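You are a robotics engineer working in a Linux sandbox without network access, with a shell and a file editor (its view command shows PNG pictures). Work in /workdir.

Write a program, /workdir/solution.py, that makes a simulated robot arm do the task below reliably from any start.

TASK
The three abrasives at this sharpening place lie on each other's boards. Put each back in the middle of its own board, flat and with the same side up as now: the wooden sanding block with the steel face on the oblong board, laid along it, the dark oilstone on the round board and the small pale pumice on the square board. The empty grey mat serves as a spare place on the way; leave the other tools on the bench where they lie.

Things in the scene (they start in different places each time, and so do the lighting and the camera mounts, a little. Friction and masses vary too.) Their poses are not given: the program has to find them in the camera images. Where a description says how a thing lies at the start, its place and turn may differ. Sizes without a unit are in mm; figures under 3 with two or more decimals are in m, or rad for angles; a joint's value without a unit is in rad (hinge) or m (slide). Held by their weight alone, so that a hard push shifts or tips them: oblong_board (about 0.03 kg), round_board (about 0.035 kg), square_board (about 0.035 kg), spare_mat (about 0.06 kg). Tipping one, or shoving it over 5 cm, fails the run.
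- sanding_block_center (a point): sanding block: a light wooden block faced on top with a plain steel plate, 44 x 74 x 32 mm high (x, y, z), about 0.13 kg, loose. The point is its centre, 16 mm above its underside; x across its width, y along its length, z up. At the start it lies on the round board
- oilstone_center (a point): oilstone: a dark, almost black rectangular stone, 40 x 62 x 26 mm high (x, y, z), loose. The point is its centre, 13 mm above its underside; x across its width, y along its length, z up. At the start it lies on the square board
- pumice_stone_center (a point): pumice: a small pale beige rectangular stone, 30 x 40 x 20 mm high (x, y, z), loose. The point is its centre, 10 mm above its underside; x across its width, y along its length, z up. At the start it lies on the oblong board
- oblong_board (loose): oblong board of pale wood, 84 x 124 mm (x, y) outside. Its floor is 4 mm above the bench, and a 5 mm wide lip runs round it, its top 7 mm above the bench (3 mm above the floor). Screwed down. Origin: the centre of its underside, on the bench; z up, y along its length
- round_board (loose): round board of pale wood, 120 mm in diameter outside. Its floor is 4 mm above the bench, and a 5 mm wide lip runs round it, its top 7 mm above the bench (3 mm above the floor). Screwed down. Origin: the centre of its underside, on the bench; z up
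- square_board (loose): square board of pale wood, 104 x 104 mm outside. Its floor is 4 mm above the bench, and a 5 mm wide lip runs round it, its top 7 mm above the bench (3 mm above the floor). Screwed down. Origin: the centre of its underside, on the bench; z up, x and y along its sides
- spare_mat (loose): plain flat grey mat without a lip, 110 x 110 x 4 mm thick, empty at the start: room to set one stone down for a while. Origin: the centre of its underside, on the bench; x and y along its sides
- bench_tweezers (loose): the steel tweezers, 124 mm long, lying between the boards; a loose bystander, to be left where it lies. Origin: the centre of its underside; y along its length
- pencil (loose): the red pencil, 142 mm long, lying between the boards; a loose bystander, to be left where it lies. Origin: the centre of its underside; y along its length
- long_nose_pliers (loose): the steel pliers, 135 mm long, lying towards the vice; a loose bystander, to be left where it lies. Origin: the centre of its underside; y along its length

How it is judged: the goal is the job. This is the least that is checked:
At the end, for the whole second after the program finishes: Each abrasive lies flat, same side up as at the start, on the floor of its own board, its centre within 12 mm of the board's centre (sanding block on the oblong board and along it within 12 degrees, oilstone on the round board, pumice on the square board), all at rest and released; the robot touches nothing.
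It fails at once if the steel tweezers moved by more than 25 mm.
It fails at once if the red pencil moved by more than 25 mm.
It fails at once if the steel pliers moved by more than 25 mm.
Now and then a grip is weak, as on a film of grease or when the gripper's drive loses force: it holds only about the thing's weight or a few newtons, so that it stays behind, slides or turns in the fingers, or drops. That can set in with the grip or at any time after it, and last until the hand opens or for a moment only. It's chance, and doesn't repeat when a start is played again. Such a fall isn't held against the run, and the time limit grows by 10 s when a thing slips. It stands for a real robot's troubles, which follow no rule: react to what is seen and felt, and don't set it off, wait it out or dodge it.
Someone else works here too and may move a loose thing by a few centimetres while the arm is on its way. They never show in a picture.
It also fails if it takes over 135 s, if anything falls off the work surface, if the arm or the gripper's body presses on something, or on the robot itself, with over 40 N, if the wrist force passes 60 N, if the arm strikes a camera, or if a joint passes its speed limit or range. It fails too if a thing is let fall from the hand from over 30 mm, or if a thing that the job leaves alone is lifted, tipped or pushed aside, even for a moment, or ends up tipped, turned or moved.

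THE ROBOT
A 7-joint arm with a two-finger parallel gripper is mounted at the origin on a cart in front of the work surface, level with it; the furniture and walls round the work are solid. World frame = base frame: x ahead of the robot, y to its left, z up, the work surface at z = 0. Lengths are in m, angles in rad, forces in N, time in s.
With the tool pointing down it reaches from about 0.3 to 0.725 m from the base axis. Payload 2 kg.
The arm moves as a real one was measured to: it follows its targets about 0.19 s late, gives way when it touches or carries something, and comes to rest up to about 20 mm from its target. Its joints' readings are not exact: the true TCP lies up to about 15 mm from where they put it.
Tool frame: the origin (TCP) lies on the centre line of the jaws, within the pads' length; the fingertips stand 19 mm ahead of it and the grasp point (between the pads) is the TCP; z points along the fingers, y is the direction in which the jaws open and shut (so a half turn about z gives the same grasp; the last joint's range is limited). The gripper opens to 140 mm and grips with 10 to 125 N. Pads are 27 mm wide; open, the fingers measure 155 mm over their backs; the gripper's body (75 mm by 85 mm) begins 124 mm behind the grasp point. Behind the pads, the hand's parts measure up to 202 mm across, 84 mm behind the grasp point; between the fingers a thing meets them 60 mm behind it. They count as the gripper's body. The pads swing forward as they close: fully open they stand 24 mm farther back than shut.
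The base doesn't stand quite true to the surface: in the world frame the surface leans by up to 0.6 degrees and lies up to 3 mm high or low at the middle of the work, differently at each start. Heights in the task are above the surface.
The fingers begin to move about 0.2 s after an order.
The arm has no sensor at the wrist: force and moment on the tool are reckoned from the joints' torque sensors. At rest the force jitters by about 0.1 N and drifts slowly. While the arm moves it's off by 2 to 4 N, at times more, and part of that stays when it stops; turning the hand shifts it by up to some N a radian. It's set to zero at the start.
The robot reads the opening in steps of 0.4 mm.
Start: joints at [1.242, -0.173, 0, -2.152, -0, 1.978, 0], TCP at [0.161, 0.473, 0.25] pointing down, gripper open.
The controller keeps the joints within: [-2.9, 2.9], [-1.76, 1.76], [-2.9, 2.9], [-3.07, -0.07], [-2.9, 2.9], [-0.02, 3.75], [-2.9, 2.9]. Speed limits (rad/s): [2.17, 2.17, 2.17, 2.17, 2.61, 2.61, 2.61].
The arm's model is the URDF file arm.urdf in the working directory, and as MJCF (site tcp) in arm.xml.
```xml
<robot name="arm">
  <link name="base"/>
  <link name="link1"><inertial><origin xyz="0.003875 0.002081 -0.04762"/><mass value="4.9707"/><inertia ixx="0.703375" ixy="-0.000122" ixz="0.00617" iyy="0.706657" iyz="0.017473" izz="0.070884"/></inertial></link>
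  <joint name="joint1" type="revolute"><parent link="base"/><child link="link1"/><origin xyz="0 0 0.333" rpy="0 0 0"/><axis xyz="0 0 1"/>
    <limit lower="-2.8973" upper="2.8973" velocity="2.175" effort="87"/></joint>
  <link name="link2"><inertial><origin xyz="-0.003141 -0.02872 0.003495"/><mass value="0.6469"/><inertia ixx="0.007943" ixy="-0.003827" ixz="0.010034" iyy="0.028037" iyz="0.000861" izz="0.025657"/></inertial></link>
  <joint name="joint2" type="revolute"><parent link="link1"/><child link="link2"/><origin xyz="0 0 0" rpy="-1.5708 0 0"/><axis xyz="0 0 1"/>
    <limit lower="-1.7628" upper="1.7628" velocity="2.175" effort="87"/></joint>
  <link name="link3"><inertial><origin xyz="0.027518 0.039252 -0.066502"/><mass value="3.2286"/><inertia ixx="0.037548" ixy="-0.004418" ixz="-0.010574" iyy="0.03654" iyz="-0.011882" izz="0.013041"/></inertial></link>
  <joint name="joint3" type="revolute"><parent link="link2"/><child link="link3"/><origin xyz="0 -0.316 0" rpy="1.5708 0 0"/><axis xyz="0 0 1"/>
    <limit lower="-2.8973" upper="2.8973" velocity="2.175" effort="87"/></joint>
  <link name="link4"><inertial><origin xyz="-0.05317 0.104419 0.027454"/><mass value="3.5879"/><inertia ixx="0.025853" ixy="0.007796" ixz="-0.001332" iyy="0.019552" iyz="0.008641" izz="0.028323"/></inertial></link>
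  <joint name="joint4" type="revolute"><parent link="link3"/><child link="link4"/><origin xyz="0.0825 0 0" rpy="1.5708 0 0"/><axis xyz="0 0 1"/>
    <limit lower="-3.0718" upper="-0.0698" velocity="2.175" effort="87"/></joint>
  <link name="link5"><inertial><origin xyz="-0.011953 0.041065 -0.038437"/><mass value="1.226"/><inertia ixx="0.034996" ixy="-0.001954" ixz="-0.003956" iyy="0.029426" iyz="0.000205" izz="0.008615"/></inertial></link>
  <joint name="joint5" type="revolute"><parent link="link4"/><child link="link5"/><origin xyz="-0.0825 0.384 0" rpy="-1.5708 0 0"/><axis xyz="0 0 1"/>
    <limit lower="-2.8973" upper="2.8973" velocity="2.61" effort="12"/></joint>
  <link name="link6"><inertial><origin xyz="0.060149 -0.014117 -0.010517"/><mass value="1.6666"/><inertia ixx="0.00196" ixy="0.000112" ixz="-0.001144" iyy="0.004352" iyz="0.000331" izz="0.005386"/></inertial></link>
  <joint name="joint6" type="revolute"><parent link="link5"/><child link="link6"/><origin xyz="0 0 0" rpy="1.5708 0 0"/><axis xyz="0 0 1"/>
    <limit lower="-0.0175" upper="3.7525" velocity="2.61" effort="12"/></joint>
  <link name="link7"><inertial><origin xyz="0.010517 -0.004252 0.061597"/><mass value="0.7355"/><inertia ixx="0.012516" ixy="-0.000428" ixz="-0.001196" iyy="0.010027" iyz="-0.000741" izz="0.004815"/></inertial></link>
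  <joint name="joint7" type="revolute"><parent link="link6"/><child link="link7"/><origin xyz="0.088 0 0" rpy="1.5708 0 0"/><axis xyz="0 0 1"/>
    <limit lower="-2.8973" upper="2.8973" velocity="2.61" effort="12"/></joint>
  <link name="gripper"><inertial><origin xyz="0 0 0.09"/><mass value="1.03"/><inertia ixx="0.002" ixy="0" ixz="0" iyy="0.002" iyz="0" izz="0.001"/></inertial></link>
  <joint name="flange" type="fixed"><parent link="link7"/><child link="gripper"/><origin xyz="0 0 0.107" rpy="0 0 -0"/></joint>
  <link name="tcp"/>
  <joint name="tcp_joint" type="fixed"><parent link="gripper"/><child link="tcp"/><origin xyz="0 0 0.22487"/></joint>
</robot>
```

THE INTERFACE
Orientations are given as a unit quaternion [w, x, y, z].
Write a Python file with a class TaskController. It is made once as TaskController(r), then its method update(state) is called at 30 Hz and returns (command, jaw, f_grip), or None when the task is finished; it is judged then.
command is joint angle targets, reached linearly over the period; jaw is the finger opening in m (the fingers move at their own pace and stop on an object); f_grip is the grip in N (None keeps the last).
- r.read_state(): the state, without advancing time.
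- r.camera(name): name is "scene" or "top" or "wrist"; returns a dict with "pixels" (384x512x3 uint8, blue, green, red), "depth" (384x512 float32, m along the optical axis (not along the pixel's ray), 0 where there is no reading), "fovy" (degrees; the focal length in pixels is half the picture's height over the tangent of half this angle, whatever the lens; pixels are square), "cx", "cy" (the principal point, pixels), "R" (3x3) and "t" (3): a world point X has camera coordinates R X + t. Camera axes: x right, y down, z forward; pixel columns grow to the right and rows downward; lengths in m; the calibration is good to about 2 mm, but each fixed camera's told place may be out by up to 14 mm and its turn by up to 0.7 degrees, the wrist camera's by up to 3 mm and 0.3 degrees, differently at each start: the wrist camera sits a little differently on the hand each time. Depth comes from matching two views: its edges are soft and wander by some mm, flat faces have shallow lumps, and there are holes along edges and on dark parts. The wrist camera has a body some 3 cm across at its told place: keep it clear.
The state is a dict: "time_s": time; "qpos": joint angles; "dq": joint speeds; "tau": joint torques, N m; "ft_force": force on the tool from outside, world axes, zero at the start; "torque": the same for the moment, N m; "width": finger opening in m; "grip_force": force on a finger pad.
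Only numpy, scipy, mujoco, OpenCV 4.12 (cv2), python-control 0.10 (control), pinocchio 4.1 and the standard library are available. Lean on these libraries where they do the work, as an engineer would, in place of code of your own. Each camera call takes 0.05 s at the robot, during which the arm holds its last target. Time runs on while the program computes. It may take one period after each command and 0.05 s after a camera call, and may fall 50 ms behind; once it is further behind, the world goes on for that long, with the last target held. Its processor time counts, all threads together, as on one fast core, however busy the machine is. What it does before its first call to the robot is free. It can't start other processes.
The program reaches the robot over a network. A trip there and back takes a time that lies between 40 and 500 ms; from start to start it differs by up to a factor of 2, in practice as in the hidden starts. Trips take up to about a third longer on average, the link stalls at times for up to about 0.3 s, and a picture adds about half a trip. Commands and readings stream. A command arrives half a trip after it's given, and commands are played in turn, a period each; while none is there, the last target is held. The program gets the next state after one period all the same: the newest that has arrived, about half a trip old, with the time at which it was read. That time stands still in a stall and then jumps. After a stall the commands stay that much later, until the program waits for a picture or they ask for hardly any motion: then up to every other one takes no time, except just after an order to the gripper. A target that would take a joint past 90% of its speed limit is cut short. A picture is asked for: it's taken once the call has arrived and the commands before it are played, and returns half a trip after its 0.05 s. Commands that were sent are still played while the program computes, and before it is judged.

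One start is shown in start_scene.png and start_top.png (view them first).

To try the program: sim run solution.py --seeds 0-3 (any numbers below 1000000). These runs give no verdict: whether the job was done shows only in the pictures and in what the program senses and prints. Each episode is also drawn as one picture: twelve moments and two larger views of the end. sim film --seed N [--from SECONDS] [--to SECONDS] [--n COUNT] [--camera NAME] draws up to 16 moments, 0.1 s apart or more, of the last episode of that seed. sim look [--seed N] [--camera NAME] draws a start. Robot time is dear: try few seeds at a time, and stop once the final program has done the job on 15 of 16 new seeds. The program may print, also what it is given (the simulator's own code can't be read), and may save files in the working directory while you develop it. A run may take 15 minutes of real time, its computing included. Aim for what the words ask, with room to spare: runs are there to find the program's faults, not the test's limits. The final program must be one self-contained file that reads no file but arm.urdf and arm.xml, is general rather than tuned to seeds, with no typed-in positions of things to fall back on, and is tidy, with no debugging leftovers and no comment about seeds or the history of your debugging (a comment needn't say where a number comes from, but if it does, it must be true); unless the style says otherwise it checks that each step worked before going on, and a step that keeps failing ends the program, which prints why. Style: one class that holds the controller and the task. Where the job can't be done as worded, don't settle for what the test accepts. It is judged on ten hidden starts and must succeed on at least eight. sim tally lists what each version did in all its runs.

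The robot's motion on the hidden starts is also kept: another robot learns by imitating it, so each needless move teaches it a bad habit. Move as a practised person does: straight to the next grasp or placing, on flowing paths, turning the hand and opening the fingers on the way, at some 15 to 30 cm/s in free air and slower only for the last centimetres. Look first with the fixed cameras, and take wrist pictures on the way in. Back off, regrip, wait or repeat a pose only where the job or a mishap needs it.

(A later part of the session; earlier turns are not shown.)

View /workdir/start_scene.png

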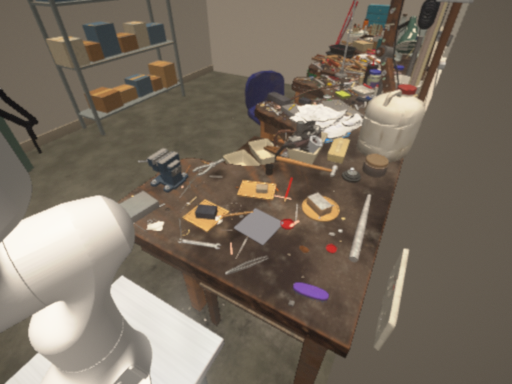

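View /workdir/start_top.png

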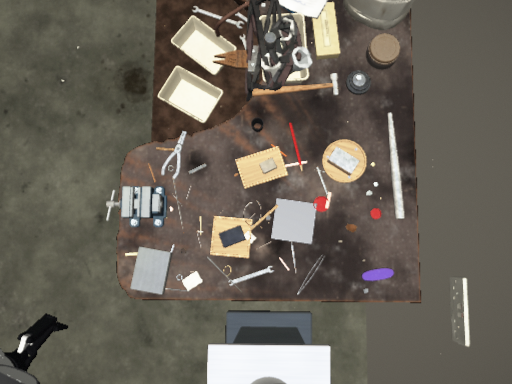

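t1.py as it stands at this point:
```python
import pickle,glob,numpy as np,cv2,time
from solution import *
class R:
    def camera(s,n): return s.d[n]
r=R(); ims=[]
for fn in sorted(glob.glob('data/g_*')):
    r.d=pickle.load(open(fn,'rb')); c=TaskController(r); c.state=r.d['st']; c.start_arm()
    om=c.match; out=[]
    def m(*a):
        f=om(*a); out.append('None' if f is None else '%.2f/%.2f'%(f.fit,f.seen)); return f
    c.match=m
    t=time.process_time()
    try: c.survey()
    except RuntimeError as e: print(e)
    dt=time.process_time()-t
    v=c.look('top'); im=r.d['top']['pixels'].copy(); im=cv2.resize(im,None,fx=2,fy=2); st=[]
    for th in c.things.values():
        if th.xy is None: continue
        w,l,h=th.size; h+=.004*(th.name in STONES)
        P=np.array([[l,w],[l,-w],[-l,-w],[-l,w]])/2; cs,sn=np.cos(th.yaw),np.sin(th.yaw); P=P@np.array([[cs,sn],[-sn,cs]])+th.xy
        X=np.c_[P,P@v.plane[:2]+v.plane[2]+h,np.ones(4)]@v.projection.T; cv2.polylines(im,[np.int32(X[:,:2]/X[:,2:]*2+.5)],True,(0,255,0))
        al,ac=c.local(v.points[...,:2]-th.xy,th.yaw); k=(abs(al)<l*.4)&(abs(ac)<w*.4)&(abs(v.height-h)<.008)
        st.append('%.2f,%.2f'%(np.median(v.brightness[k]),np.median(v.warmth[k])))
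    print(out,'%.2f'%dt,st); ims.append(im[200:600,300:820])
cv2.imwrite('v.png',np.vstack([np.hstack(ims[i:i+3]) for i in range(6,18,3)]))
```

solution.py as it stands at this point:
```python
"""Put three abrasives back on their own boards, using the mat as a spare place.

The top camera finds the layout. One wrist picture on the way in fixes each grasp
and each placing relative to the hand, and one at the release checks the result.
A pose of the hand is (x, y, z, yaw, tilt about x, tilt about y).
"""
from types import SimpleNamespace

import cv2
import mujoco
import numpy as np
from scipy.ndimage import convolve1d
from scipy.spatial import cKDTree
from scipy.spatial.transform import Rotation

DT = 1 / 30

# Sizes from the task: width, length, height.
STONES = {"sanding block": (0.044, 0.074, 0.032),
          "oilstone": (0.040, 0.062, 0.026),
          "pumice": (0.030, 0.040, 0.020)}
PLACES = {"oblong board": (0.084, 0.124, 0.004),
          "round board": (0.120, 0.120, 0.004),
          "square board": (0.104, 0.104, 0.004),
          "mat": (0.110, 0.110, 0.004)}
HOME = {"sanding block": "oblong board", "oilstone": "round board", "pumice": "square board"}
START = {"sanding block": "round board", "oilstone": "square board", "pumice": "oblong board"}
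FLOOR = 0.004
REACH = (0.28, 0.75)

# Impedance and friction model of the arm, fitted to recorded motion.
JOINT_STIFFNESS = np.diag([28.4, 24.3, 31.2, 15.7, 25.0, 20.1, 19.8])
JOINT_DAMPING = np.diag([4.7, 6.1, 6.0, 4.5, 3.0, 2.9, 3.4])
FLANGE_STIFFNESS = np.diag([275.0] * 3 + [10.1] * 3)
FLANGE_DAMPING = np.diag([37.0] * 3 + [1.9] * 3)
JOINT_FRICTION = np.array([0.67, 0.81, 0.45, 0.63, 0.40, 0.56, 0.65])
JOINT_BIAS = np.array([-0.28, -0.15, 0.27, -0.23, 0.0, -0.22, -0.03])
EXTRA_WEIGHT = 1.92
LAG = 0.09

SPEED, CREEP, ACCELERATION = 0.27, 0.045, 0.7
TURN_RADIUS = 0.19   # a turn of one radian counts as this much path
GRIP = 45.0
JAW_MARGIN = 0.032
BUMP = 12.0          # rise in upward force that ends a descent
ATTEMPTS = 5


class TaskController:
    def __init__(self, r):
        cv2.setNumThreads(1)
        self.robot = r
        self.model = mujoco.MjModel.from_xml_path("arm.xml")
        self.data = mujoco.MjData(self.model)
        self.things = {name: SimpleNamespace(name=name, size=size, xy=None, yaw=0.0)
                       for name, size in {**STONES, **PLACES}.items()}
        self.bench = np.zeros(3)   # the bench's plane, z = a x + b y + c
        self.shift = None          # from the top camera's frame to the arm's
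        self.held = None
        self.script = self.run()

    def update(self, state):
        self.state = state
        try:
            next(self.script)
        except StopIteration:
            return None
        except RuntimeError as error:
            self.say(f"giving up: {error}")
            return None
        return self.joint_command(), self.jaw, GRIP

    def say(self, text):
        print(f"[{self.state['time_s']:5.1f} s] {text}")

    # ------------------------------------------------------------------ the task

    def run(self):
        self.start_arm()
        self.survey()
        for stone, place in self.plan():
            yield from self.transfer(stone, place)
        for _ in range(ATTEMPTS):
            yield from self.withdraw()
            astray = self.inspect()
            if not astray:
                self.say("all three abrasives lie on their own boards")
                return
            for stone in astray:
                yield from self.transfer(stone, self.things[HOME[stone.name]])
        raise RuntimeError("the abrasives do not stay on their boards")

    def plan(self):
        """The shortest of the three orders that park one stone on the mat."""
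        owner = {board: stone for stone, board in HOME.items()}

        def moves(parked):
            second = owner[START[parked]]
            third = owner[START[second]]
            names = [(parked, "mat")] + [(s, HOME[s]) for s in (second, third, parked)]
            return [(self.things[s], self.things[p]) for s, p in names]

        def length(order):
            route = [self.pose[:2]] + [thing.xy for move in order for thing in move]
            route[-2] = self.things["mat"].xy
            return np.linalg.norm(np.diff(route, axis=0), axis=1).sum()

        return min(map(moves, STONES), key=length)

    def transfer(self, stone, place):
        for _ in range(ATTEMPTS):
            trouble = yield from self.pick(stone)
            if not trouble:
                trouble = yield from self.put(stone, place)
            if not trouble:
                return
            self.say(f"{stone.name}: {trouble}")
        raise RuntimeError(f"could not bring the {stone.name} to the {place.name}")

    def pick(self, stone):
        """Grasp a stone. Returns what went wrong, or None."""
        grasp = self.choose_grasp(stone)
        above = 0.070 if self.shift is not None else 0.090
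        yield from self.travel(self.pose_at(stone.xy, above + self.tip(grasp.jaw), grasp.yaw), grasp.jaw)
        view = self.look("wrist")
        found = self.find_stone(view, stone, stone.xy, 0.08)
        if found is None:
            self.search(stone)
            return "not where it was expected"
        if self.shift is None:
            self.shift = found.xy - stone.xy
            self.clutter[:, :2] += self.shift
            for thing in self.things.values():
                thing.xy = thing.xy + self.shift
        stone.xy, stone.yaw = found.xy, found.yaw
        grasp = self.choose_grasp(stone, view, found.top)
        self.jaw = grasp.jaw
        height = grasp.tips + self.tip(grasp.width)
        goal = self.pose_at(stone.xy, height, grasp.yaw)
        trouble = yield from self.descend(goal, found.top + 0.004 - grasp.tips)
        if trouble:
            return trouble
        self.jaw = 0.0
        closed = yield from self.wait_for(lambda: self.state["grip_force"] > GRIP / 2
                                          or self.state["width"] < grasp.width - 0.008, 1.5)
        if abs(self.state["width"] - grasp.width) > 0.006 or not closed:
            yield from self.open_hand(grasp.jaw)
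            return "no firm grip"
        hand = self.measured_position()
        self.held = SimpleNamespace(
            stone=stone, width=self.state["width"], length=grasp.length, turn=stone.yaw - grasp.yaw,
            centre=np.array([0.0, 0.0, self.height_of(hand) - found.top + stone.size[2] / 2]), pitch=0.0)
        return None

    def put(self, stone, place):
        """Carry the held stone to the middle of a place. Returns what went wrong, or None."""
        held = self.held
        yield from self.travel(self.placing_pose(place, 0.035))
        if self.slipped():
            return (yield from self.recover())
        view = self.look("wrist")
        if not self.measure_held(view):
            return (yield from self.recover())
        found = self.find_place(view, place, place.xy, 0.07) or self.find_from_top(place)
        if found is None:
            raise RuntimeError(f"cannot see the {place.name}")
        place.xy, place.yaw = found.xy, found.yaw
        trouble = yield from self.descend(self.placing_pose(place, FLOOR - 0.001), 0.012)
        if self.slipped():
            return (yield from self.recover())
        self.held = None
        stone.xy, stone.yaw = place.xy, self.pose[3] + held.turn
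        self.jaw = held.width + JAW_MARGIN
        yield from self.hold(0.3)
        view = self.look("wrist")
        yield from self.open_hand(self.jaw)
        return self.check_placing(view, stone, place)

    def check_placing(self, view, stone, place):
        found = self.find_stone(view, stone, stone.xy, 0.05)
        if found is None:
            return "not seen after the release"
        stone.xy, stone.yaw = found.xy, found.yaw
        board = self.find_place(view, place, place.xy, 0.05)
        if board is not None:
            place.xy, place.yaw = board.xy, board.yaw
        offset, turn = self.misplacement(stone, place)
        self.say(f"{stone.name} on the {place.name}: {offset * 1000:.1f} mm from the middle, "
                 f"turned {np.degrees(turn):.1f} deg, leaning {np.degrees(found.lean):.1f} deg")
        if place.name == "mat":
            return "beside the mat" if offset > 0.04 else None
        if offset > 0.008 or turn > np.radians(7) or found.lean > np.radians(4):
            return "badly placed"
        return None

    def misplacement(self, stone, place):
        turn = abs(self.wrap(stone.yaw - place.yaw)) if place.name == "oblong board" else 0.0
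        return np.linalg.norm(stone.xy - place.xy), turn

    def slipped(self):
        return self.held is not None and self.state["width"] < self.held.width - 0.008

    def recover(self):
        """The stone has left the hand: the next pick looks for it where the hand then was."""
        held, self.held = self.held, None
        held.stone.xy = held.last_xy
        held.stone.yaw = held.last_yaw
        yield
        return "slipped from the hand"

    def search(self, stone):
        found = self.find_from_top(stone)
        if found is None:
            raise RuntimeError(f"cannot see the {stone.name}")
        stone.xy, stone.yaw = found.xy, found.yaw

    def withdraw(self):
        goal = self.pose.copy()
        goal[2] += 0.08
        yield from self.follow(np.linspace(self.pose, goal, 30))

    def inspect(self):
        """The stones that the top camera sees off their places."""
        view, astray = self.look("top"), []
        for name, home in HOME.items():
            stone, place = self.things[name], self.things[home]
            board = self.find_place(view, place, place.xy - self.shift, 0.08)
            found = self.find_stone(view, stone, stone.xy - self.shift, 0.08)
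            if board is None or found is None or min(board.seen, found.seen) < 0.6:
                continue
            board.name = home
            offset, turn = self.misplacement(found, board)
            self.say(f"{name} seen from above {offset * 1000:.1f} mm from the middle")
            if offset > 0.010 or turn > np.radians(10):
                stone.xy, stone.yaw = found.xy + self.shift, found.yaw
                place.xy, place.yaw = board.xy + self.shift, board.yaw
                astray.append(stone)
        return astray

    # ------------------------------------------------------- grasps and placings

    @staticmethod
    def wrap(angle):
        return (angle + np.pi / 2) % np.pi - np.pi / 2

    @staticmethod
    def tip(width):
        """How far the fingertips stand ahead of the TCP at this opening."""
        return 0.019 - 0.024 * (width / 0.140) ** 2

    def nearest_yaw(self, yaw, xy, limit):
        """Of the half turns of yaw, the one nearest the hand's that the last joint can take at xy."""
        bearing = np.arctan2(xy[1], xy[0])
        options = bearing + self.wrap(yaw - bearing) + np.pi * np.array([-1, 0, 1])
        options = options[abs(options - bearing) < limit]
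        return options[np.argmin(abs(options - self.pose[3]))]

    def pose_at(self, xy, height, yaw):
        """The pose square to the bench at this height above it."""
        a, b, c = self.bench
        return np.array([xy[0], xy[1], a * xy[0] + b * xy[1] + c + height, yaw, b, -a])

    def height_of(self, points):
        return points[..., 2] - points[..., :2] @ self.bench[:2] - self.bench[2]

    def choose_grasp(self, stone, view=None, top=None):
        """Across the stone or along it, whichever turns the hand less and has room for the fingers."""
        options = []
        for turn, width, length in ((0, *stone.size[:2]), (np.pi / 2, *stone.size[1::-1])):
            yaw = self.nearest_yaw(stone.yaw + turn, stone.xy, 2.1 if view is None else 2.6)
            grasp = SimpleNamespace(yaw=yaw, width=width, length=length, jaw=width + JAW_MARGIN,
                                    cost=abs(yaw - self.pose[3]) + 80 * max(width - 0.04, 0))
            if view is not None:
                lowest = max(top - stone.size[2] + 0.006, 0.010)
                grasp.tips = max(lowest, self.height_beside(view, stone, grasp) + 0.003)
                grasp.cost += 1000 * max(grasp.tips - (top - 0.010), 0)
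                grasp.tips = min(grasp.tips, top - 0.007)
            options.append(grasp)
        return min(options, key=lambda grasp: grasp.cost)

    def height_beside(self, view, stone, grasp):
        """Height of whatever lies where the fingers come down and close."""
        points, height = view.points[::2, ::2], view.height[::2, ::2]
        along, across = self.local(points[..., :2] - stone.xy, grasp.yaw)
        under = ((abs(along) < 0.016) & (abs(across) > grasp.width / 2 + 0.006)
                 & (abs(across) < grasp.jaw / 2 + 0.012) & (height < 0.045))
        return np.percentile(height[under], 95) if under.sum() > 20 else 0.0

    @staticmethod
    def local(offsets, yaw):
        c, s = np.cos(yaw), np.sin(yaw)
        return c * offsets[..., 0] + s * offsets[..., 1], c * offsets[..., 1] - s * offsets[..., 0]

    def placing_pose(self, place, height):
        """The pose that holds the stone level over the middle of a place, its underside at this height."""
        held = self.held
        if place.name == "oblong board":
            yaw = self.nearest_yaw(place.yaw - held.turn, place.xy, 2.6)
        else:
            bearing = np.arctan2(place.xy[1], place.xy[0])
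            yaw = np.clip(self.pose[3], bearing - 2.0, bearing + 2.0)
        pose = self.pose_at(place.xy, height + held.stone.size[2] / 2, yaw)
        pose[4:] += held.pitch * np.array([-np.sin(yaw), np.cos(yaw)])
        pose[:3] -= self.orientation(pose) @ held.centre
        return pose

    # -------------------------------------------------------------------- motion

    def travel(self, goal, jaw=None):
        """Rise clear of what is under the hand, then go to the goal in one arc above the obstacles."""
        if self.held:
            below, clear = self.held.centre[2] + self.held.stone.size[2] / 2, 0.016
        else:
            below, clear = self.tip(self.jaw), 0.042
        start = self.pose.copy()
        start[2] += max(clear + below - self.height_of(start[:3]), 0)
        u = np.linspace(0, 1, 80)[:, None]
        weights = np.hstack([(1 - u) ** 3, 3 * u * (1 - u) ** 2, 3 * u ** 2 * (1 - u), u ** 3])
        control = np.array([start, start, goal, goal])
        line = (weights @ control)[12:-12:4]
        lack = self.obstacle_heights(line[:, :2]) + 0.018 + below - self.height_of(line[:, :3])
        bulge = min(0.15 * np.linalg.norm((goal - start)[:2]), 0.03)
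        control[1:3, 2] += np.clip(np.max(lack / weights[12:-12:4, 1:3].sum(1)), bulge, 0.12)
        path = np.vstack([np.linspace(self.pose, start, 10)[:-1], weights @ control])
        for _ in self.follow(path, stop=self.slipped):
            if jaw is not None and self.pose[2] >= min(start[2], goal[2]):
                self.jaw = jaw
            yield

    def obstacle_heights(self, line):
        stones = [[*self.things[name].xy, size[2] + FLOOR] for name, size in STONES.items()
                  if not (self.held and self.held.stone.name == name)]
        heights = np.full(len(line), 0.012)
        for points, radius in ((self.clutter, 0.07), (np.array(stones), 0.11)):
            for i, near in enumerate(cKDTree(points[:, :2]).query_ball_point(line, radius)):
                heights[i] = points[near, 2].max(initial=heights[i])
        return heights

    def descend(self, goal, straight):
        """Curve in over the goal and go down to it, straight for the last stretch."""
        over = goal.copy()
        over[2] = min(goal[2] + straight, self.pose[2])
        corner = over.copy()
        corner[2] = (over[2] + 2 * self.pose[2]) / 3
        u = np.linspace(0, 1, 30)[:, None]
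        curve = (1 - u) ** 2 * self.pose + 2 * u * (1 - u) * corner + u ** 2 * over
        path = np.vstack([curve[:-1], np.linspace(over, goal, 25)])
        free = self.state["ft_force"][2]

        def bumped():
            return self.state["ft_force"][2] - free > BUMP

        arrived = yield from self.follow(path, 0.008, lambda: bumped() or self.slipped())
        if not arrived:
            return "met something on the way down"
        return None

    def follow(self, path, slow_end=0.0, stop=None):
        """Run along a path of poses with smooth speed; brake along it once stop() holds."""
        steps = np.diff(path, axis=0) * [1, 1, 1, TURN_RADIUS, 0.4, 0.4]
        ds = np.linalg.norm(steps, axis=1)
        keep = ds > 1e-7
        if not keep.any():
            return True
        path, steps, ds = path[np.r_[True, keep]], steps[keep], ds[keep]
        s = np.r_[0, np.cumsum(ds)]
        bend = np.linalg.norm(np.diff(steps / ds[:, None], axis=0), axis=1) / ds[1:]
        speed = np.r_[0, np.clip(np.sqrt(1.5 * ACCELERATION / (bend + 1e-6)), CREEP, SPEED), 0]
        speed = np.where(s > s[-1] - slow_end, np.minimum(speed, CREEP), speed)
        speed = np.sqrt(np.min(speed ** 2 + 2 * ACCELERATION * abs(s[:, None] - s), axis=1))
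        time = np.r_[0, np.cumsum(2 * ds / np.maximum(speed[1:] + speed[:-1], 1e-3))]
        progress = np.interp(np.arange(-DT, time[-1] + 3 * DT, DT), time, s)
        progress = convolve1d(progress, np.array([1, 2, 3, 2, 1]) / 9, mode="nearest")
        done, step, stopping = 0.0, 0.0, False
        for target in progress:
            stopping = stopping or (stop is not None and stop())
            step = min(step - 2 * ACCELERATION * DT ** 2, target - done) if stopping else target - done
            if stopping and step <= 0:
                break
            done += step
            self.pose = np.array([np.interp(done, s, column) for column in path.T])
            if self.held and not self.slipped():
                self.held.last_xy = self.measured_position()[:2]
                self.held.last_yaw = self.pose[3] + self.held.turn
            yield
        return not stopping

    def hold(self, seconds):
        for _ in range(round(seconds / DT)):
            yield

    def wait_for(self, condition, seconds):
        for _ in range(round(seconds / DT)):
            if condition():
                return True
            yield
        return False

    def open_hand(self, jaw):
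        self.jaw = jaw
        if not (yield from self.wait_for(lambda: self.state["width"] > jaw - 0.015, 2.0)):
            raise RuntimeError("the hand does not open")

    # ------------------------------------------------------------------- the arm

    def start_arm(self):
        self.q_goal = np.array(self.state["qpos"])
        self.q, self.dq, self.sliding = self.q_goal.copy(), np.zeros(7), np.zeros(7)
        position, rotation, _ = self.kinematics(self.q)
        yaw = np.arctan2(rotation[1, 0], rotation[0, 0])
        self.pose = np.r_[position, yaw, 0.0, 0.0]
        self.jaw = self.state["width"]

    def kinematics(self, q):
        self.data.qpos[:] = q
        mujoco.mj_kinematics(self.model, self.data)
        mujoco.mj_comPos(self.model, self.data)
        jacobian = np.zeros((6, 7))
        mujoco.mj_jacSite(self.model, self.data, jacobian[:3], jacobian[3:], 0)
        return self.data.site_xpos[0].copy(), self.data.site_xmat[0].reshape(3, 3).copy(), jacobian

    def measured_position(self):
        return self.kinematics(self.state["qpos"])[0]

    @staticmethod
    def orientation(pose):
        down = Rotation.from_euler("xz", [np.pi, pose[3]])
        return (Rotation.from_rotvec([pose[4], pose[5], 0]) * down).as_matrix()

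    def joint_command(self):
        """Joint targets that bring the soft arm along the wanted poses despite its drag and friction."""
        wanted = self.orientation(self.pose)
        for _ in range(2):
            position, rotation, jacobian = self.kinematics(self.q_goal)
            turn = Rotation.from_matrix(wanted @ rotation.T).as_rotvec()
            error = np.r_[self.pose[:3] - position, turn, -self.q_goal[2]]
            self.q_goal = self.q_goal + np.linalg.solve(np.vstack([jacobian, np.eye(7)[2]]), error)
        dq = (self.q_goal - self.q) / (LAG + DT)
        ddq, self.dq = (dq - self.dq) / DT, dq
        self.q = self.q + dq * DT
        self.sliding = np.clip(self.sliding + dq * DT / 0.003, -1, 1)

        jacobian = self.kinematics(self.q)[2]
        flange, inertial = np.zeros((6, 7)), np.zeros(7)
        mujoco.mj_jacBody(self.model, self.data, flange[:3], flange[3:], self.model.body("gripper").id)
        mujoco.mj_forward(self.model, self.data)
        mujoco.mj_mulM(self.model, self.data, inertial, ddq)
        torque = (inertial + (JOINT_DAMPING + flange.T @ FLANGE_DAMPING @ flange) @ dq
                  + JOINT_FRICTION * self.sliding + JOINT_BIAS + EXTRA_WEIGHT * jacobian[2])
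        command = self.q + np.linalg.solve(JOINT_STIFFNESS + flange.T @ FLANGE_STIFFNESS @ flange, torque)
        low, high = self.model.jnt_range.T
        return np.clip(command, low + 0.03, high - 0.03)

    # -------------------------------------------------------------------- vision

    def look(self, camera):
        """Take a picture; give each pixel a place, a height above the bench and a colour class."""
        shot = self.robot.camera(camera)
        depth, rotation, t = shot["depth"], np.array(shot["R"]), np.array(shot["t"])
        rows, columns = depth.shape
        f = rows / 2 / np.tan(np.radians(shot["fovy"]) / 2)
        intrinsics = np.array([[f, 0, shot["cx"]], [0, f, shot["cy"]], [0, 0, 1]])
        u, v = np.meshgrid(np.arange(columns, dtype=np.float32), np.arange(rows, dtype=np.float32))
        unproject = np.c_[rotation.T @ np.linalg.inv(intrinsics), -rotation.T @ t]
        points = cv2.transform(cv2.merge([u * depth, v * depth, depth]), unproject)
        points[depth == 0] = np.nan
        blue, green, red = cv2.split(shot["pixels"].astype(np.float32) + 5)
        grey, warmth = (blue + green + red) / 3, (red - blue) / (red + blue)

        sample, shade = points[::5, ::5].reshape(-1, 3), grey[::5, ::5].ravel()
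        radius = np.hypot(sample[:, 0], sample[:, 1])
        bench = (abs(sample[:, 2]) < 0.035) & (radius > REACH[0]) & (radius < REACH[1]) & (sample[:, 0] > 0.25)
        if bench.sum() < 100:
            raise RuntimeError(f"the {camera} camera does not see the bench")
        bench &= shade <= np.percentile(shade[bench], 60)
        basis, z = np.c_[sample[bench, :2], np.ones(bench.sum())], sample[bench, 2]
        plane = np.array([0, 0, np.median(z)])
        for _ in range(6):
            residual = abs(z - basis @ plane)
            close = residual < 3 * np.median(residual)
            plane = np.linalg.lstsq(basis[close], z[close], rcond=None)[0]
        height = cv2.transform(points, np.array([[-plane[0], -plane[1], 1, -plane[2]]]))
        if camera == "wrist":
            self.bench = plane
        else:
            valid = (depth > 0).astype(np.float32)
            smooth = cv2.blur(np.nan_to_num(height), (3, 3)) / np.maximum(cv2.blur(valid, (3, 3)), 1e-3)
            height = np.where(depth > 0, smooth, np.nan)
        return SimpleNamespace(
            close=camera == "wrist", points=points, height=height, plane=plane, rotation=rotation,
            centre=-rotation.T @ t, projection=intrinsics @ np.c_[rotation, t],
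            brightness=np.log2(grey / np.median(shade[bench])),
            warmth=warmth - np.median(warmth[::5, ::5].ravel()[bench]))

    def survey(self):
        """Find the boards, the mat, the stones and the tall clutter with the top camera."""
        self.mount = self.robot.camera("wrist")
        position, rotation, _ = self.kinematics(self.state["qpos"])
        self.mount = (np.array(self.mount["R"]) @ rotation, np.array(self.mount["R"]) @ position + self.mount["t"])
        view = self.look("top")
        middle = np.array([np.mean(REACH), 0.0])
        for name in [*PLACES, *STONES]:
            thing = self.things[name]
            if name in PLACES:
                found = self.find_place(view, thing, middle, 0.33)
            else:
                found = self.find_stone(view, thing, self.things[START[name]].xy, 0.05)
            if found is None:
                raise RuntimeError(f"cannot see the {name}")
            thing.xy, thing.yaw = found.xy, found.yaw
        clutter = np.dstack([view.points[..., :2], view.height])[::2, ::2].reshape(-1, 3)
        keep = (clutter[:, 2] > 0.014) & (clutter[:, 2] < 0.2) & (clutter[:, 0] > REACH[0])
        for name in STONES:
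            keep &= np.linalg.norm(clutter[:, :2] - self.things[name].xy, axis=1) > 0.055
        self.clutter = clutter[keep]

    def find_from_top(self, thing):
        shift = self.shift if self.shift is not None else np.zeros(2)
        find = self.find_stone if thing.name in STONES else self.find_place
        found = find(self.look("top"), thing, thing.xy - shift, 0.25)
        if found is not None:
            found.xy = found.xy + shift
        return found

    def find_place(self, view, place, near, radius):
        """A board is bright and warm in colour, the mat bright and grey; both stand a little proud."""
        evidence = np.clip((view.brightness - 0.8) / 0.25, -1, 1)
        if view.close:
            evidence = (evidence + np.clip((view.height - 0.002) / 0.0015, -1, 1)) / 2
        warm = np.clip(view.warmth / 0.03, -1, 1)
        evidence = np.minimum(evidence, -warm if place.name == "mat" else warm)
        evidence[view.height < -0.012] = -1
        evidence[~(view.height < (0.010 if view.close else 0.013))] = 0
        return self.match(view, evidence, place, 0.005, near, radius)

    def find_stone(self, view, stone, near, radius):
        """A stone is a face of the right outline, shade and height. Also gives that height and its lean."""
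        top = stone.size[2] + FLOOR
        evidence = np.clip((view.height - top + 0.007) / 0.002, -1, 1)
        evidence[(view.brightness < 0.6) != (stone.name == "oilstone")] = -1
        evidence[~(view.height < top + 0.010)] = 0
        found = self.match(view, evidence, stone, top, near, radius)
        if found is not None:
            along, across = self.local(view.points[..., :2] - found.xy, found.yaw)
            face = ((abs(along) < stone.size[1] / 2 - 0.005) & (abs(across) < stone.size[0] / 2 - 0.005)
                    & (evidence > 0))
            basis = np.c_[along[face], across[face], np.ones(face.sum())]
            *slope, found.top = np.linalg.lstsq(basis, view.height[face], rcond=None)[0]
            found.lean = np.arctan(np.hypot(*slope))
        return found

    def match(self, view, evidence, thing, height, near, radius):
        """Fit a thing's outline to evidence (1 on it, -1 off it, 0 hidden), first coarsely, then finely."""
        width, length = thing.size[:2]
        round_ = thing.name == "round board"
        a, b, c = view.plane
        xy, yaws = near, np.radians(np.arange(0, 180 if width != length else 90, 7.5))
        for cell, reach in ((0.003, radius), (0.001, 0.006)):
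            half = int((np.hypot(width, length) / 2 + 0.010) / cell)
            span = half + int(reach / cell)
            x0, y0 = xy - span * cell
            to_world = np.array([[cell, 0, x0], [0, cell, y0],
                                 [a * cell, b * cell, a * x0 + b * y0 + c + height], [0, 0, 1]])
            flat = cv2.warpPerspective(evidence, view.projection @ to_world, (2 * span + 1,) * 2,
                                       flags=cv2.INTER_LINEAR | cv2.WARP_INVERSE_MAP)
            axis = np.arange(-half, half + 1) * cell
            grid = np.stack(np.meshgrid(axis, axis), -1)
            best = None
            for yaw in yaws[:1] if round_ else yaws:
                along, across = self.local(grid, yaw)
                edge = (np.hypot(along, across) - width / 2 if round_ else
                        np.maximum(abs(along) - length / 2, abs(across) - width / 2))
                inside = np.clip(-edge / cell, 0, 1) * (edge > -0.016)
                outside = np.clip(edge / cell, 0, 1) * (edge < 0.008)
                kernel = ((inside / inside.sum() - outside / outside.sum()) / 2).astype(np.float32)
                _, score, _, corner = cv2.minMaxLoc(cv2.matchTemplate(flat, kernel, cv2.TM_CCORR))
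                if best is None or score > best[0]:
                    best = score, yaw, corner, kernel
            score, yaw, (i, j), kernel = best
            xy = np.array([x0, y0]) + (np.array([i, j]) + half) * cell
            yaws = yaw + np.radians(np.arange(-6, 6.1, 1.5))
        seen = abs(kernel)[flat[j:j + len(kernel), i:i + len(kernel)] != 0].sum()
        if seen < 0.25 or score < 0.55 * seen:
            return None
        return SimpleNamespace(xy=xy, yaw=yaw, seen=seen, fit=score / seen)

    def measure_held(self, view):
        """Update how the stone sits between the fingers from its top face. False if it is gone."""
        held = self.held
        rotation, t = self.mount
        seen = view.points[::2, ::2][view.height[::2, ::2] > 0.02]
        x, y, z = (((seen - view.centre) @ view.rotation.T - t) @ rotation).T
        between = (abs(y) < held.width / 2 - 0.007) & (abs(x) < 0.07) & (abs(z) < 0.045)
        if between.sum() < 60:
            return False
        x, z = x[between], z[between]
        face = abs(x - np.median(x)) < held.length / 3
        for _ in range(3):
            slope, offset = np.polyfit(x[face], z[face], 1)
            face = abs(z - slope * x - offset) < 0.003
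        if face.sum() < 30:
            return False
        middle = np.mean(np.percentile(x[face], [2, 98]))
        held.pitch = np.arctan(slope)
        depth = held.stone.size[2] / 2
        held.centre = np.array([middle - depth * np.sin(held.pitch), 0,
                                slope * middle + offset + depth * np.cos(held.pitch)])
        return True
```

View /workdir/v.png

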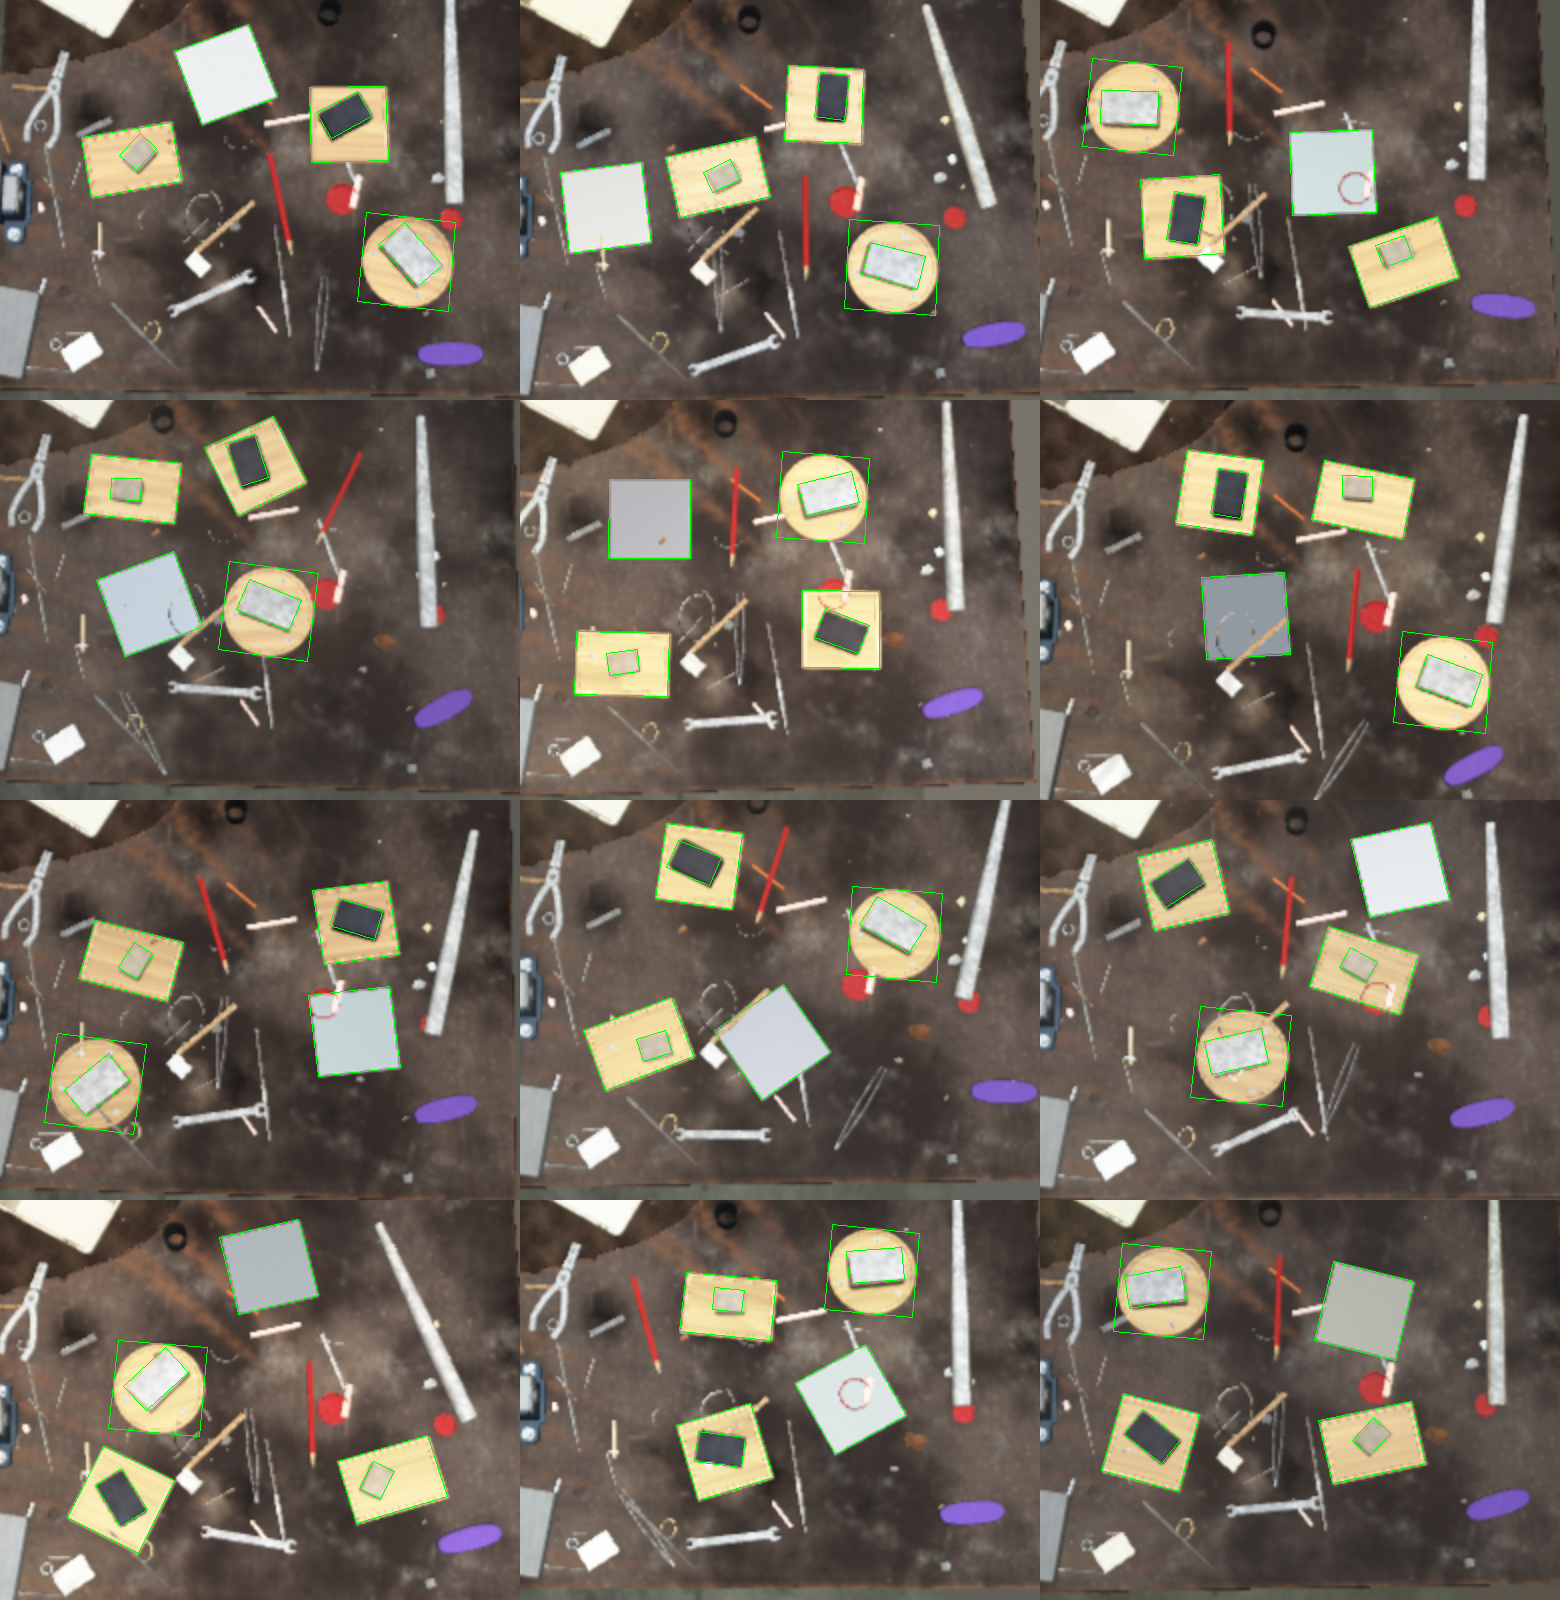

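```bash
cd /workdir; sed -i 's/(red - blue) \/ (red + blue)/(green - blue) \/ (green + blue)/; s/warm = np.clip(view.warmth \/ 0.03, -1, 1)/warm = np.clip((view.warmth - 0.035) \/ 0.02, -1, 1)/; s/(view.brightness - 0.8) \/ 0.25/(view.brightness - 0.65) \/ 0.2/' solution.py; python3 t1.py
cat > wrap.py <<'E'

import pickle, time as _t, os
_Base = TaskController
class _R:
    def __init__(s, r, c): s.r=r; s.c=c
    def camera(s, n):
        x=s.r.camera(n); c=s.c
        c._pics.append((len(c._log), n, x, pickle.dumps((c.things, c.held, c.pose))))
        return x
class TaskController(_Base):
    def __init__(s, r):
        s._log=[]; s._pics=[]; s._said=[]; s._id=_t.time_ns()
        super().__init__(_R(r, s))
    def say(s,t): s._said.append(t); super().say(t)
    def measure_held(s,v):
        b=s.held.centre.copy(); ok=super().measure_held(v)
        print('   held',ok,np.round(b*1000,1),np.round(s.held.centre*1000,1),round(np.degrees(s.held.pitch),1),round(s.held.width*1000,1)); return ok
    def match(s,view,ev,thing,h,near,rad,*a,**k):
        f=super().match(view,ev,thing,h,near,rad,*a,**k)
        if view.close: print('   match',thing.name, f and (np.round((f.xy-near)*1000,1).tolist(),round(float(f.fit),2),round(float(f.seen),2)))
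        return f
    def update(s, st):
        try: o=super().update(st)
        except Exception:
            import traceback; print(traceback.format_exc()); o=None
        if o is None:
            print('log',s._id); pickle.dump((s._log,s._pics),open('data/r_%d.pkl'%s._id,'wb'))
        else: s._log.append((st,o[0].copy(),o[1],s.pose.copy(),s.q.copy()))
        return o
E
cat solution.py wrap.py > dev.py; sim run dev.py --seeds 0-1
```

```text
['0.87/0.97', '0.88/1.00', '0.88/0.99', '0.85/1.00', '0.71/1.00', '0.86/1.00', '0.87/1.00'] 0.19 ['1.50,-0.05', '0.03,-0.09', '1.32,0.01', '1.46,0.07', '1.43,0.08', '1.44,0.08', '1.25,-0.04']
['0.86/1.00', '0.87/1.00', '0.85/0.99', '0.89/1.00', '0.86/1.00', '0.86/1.00', '0.88/1.00'] 0.17 ['1.51,-0.05', '0.03,-0.09', '1.31,0.01', '1.45,0.08', '1.44,0.09', '1.45,0.08', '1.21,-0.07']
['0.88/1.00', '0.78/1.00', '0.84/0.96', '0.91/1.00', '0.79/1.00', '0.92/1.00', '0.84/1.00'] 0.16 ['1.48,-0.05', '-0.01,-0.09', '1.27,0.00', '1.34,0.07', '1.36,0.07', '1.33,0.07', '1.08,-0.07']
['0.68/1.00', '0.83/0.99', '0.80/1.00', '0.91/1.00', '0.74/1.00', '0.71/1.00', '0.87/1.00'] 0.16 ['1.49,-0.05', '0.01,-0.10', '1.26,0.00', '1.47,0.05', '1.42,0.06', '1.46,0.05', '1.46,-0.06']
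['0.90/1.00', '0.89/1.00', '0.88/0.99', '0.89/1.00', '0.75/1.00', '0.88/1.00', '0.89/1.00'] 0.17 ['1.56,-0.04', '0.06,-0.10', '1.36,0.00', '1.45,0.09', '1.46,0.09', '1.44,0.09', '1.54,-0.06']
['0.86/1.00', '0.87/0.98', '0.85/0.99', '0.86/1.00', '0.74/1.00', '0.85/1.00', '0.87/1.00'] 0.17 ['1.59,-0.04', '0.11,-0.10', '1.40,0.01', '1.54,0.09', '1.54,0.09', '1.51,0.09', '1.66,-0.03']
['0.87/0.99', '0.88/0.98', '0.82/0.99', '0.90/1.00', '0.79/1.00', '0.77/1.00', '0.84/1.00'] 0.16 ['1.58,-0.04', '0.09,-0.10', '1.39,0.01', '1.49,0.10', '1.47,0.10', '1.48,0.10', '1.72,-0.04']
['0.88/1.00', '0.88/0.99', '0.85/0.96', '0.86/1.00', '0.80/1.00', '0.85/1.00', '0.88/1.00'] 0.17 ['1.52,-0.04', '0.04,-0.09', '1.33,0.02', '1.52,0.07', '1.48,0.09', '1.52,0.07', '1.56,-0.02']
['0.89/0.98', '0.87/0.99', '0.84/1.00', '0.84/1.00', '0.72/1.00', '0.86/1.00', '0.89/1.00'] 0.16 ['1.58,-0.05', '0.09,-0.10', '1.39,0.00', '1.52,0.10', '1.49,0.10', '1.52,0.10', '1.58,-0.05']
['0.88/1.00', '0.85/0.99', '0.86/0.96', '0.91/1.00', '0.66/1.00', '0.90/1.00', '0.79/1.00'] 0.16 ['1.50,-0.04', '0.11,-0.07', '1.30,0.01', '1.46,0.09', '1.45,0.09', '1.47,0.09', '1.52,-0.06']
['0.87/1.00', '0.87/0.99', '0.79/1.00', '0.94/1.00', '0.69/1.00', '0.78/1.00', '0.75/1.00'] 0.17 ['1.40,-0.05', '0.06,-0.06', '1.21,0.02', '1.31,0.09', '1.31,0.09', '1.31,0.09', '1.11,-0.06']
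['0.87/0.99', '0.86/0.98', '0.85/1.00', '0.89/1.00', '0.90/1.00', '0.85/1.00', '0.86/1.00'] 0.18 ['1.52,-0.05', '-0.04,-0.10', '1.30,0.00', '1.48,0.08', '1.50,0.07', '1.49,0.08', '1.00,-0.08']
['0.88/1.00', '0.84/1.00', '0.86/1.00', '0.86/1.00', '0.79/1.00', '0.87/1.00', '0.77/1.00'] 0.18 ['1.61,-0.05', '0.10,-0.10', '1.42,0.00', '1.39,0.10', '1.39,0.10', '1.41,0.10', '1.54,-0.05']
['0.88/1.00', '0.87/0.97', '0.88/0.99', '0.85/1.00', '0.81/1.00', '0.82/1.00', '0.84/1.00'] 0.18 ['1.47,-0.04', '0.10,-0.07', '1.30,0.01', '1.41,0.10', '1.37,0.10', '1.41,0.10', '1.45,-0.06']
['0.86/1.00', '0.88/0.98', '0.87/0.97', '0.91/1.00', '0.76/1.00', '0.92/1.00', '0.85/1.00'] 0.17 ['1.46,-0.04', '0.13,-0.07', '1.28,0.01', '1.31,0.09', '1.28,0.09', '1.32,0.09', '1.56,-0.05']
['0.90/1.00', '0.88/0.98', '0.87/1.00', '0.94/1.00', '0.81/1.00', '0.79/1.00', '0.86/1.00'] 0.17 ['1.44,-0.05', '0.02,-0.08', '1.27,0.01', '1.34,0.08', '1.31,0.09', '1.33,0.09', '1.10,-0.06']
['0.87/1.00', '0.89/0.98', '0.87/1.00', '0.90/1.00', '0.74/1.00', '0.78/1.00', '0.73/1.00'] 0.17 ['1.47,-0.04', '0.05,-0.10', '1.32,0.00', '1.32,0.10', '1.30,0.11', '1.32,0.10', '1.46,-0.04']
['0.90/0.99', '0.88/0.97', '0.87/0.99', '0.81/1.00', '0.74/1.00', '0.88/1.00', '0.88/1.00'] 0.17 ['1.49,-0.04', '0.10,-0.06', '1.28,0.02', '1.42,0.10', '1.42,0.10', '1.41,0.10', '1.31,-0.01']
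seed 0: ran (31.04 s, 0.2 s of it while the program computed)
  peaks (forces smoothed over 0.04 s; joint_speed as a share of its limit): {'wrist_N': 16.38, 'joint_speed': 0.5}
  printed:
       match sanding block ([0.0, -3.0], 0.96, 1.0)
       held True [0.  0.  9.7] [0.3 0.  9.3] -0.0 42.2
       match mat ([1.0, 1.0], 0.93, 0.64)
       match sanding block ([1.0, 2.0], 0.95, 0.98)
       match mat ([-1.0, 2.0], 0.92, 0.65)
    [  7.9 s] sanding block on the mat: 2.0 mm from the middle, turned 0.0 deg, leaning 0.1 deg
       match oilstone ([1.0, -3.0], 0.97, 1.0)
       held True [ 0.   0.  13.2] [-0.6  0.  13. ] 0.1 37.9
       match round board ([1.0, 2.0], 0.81, 0.71)
       match oilstone ([-1.0, 1.0], 0.97, 1.0)
       match round board ([1.0, 1.0], 0.83, 0.77)
    [ 14.3 s] oilstone on the round board: 2.0 mm from the middle, turned 0.0 deg, leaning 0.2 deg
       match pumice ([0.0, -6.0], 0.97, 1.0)
       held True [ 0.   0.  12.9] [ 0.4  0.  13. ] -0.7 37.5
       match square board ([2.0, -1.0], 0.94, 0.74)
       match pumice ([2.0, 2.0], 0.96, 1.0)
       match square board ([0.0, 2.0], 0.93, 0.71)
    [ 20.5 s] pumice on the square board: 2.0 mm from the middle, turned 0.0 deg, leaning 0.1 deg
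       match sanding block ([1.0, -1.0], 0.95, 1.0)
       held True [0.  0.  7.5] [-1.5  0.   7.3] 0.3 42.2
       match oblong board ([1.0, -2.0], 0.96, 0.56)
       match sanding block ([-3.0, 1.0], 0.96, 0.98)
       match oblong board ([0.0, 2.0], 0.93, 0.7)
    [ 28.3 s] sanding block on the oblong board: 3.2 mm from the middle, turned 1.5 deg, leaning 0.2 deg
    [ 29.1 s] oilstone seen from above 1.4 mm from the middle
    [ 29.1 s] pumice seen from above 5.0 mm from the middle
    [ 29.1 s] all three abrasives lie on their own boards
    log 1799222875074984639
seed 1: ran (38.08 s, 0.2 s of it while the program computed)
  peaks (forces smoothed over 0.04 s; joint_speed as a share of its limit): {'wrist_N': 16.97, 'joint_speed': 0.52}
  printed:
       match oilstone ([20.0, -20.0], 0.98, 0.95)
    [  6.0 s] oilstone: slipped from the hand
       match oilstone ([6.0, 7.0], 0.97, 1.0)
       held True [0.  0.  9.3] [-0.8  0.   9.8] 0.1 38.3
       match mat ([-2.0, -3.0], 0.87, 0.7)
       match oilstone ([4.0, 1.0], 0.98, 1.0)
       match mat ([1.0, -0.0], 0.9, 0.77)
    [ 12.6 s] oilstone on the mat: 3.2 mm from the middle, turned 0.0 deg, leaning 0.1 deg
       match pumice ([-1.0, -3.0], 0.98, 1.0)
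       held True [ 0.   0.  14.2] [-1.6  0.  14.5] -0.4 27.9
       match square board ([5.0, 1.0], 0.94, 0.74)
       match pumice ([-1.0, 1.0], 0.98, 1.0)
       match square board ([1.0, 1.0], 0.92, 0.73)
    [ 19.9 s] pumice on the square board: 2.0 mm from the middle, turned 0.0 deg, leaning 0.3 deg
       match sanding block ([-6.0, -8.0], 0.95, 1.0)
       held True [0.  0.  8.3] [-1.6  0.   8. ] -0.2 42.2
       match oblong board ([-5.0, -3.0], 0.94, 0.6)
       match sanding block ([-3.0, 2.0], 0.97, 0.99)
       match oblong board ([1.0, 0.0], 0.93, 0.74)
    [ 28.2 s] sanding block on the oblong board: 4.5 mm from the middle, turned 1.5 deg, leaning 0.1 deg
       match oilstone ([-5.0, -2.0], 0.98, 1.0)
       held True [ 0.   0.  11.9] [-1.3  0.  12.4] -0.1 37.9
       match round board ([-6.0, -6.0], 0.91, 0.72)
       match oilstone ([-2.0, 2.0], 0.97, 1.0)
       match round board ([0.0, 1.0], 0.91, 0.78)
    [ 35.4 s] oilstone on the round board: 2.2 mm from the middle, turned 0.0 deg, leaning 0.1 deg
    [ 36.2 s] sanding block seen from above 3.2 mm from the middle
    [ 36.2 s] pumice seen from above 5.0 mm from the middle
    [ 36.2 s] all three abrasives lie on their own boards
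    log 1799222875086008908
seed 0 drawn, picture: /workdir/pics/film_22_0.png
seed 1 drawn, picture: /workdir/pics/film_22_1.png
2 run
```

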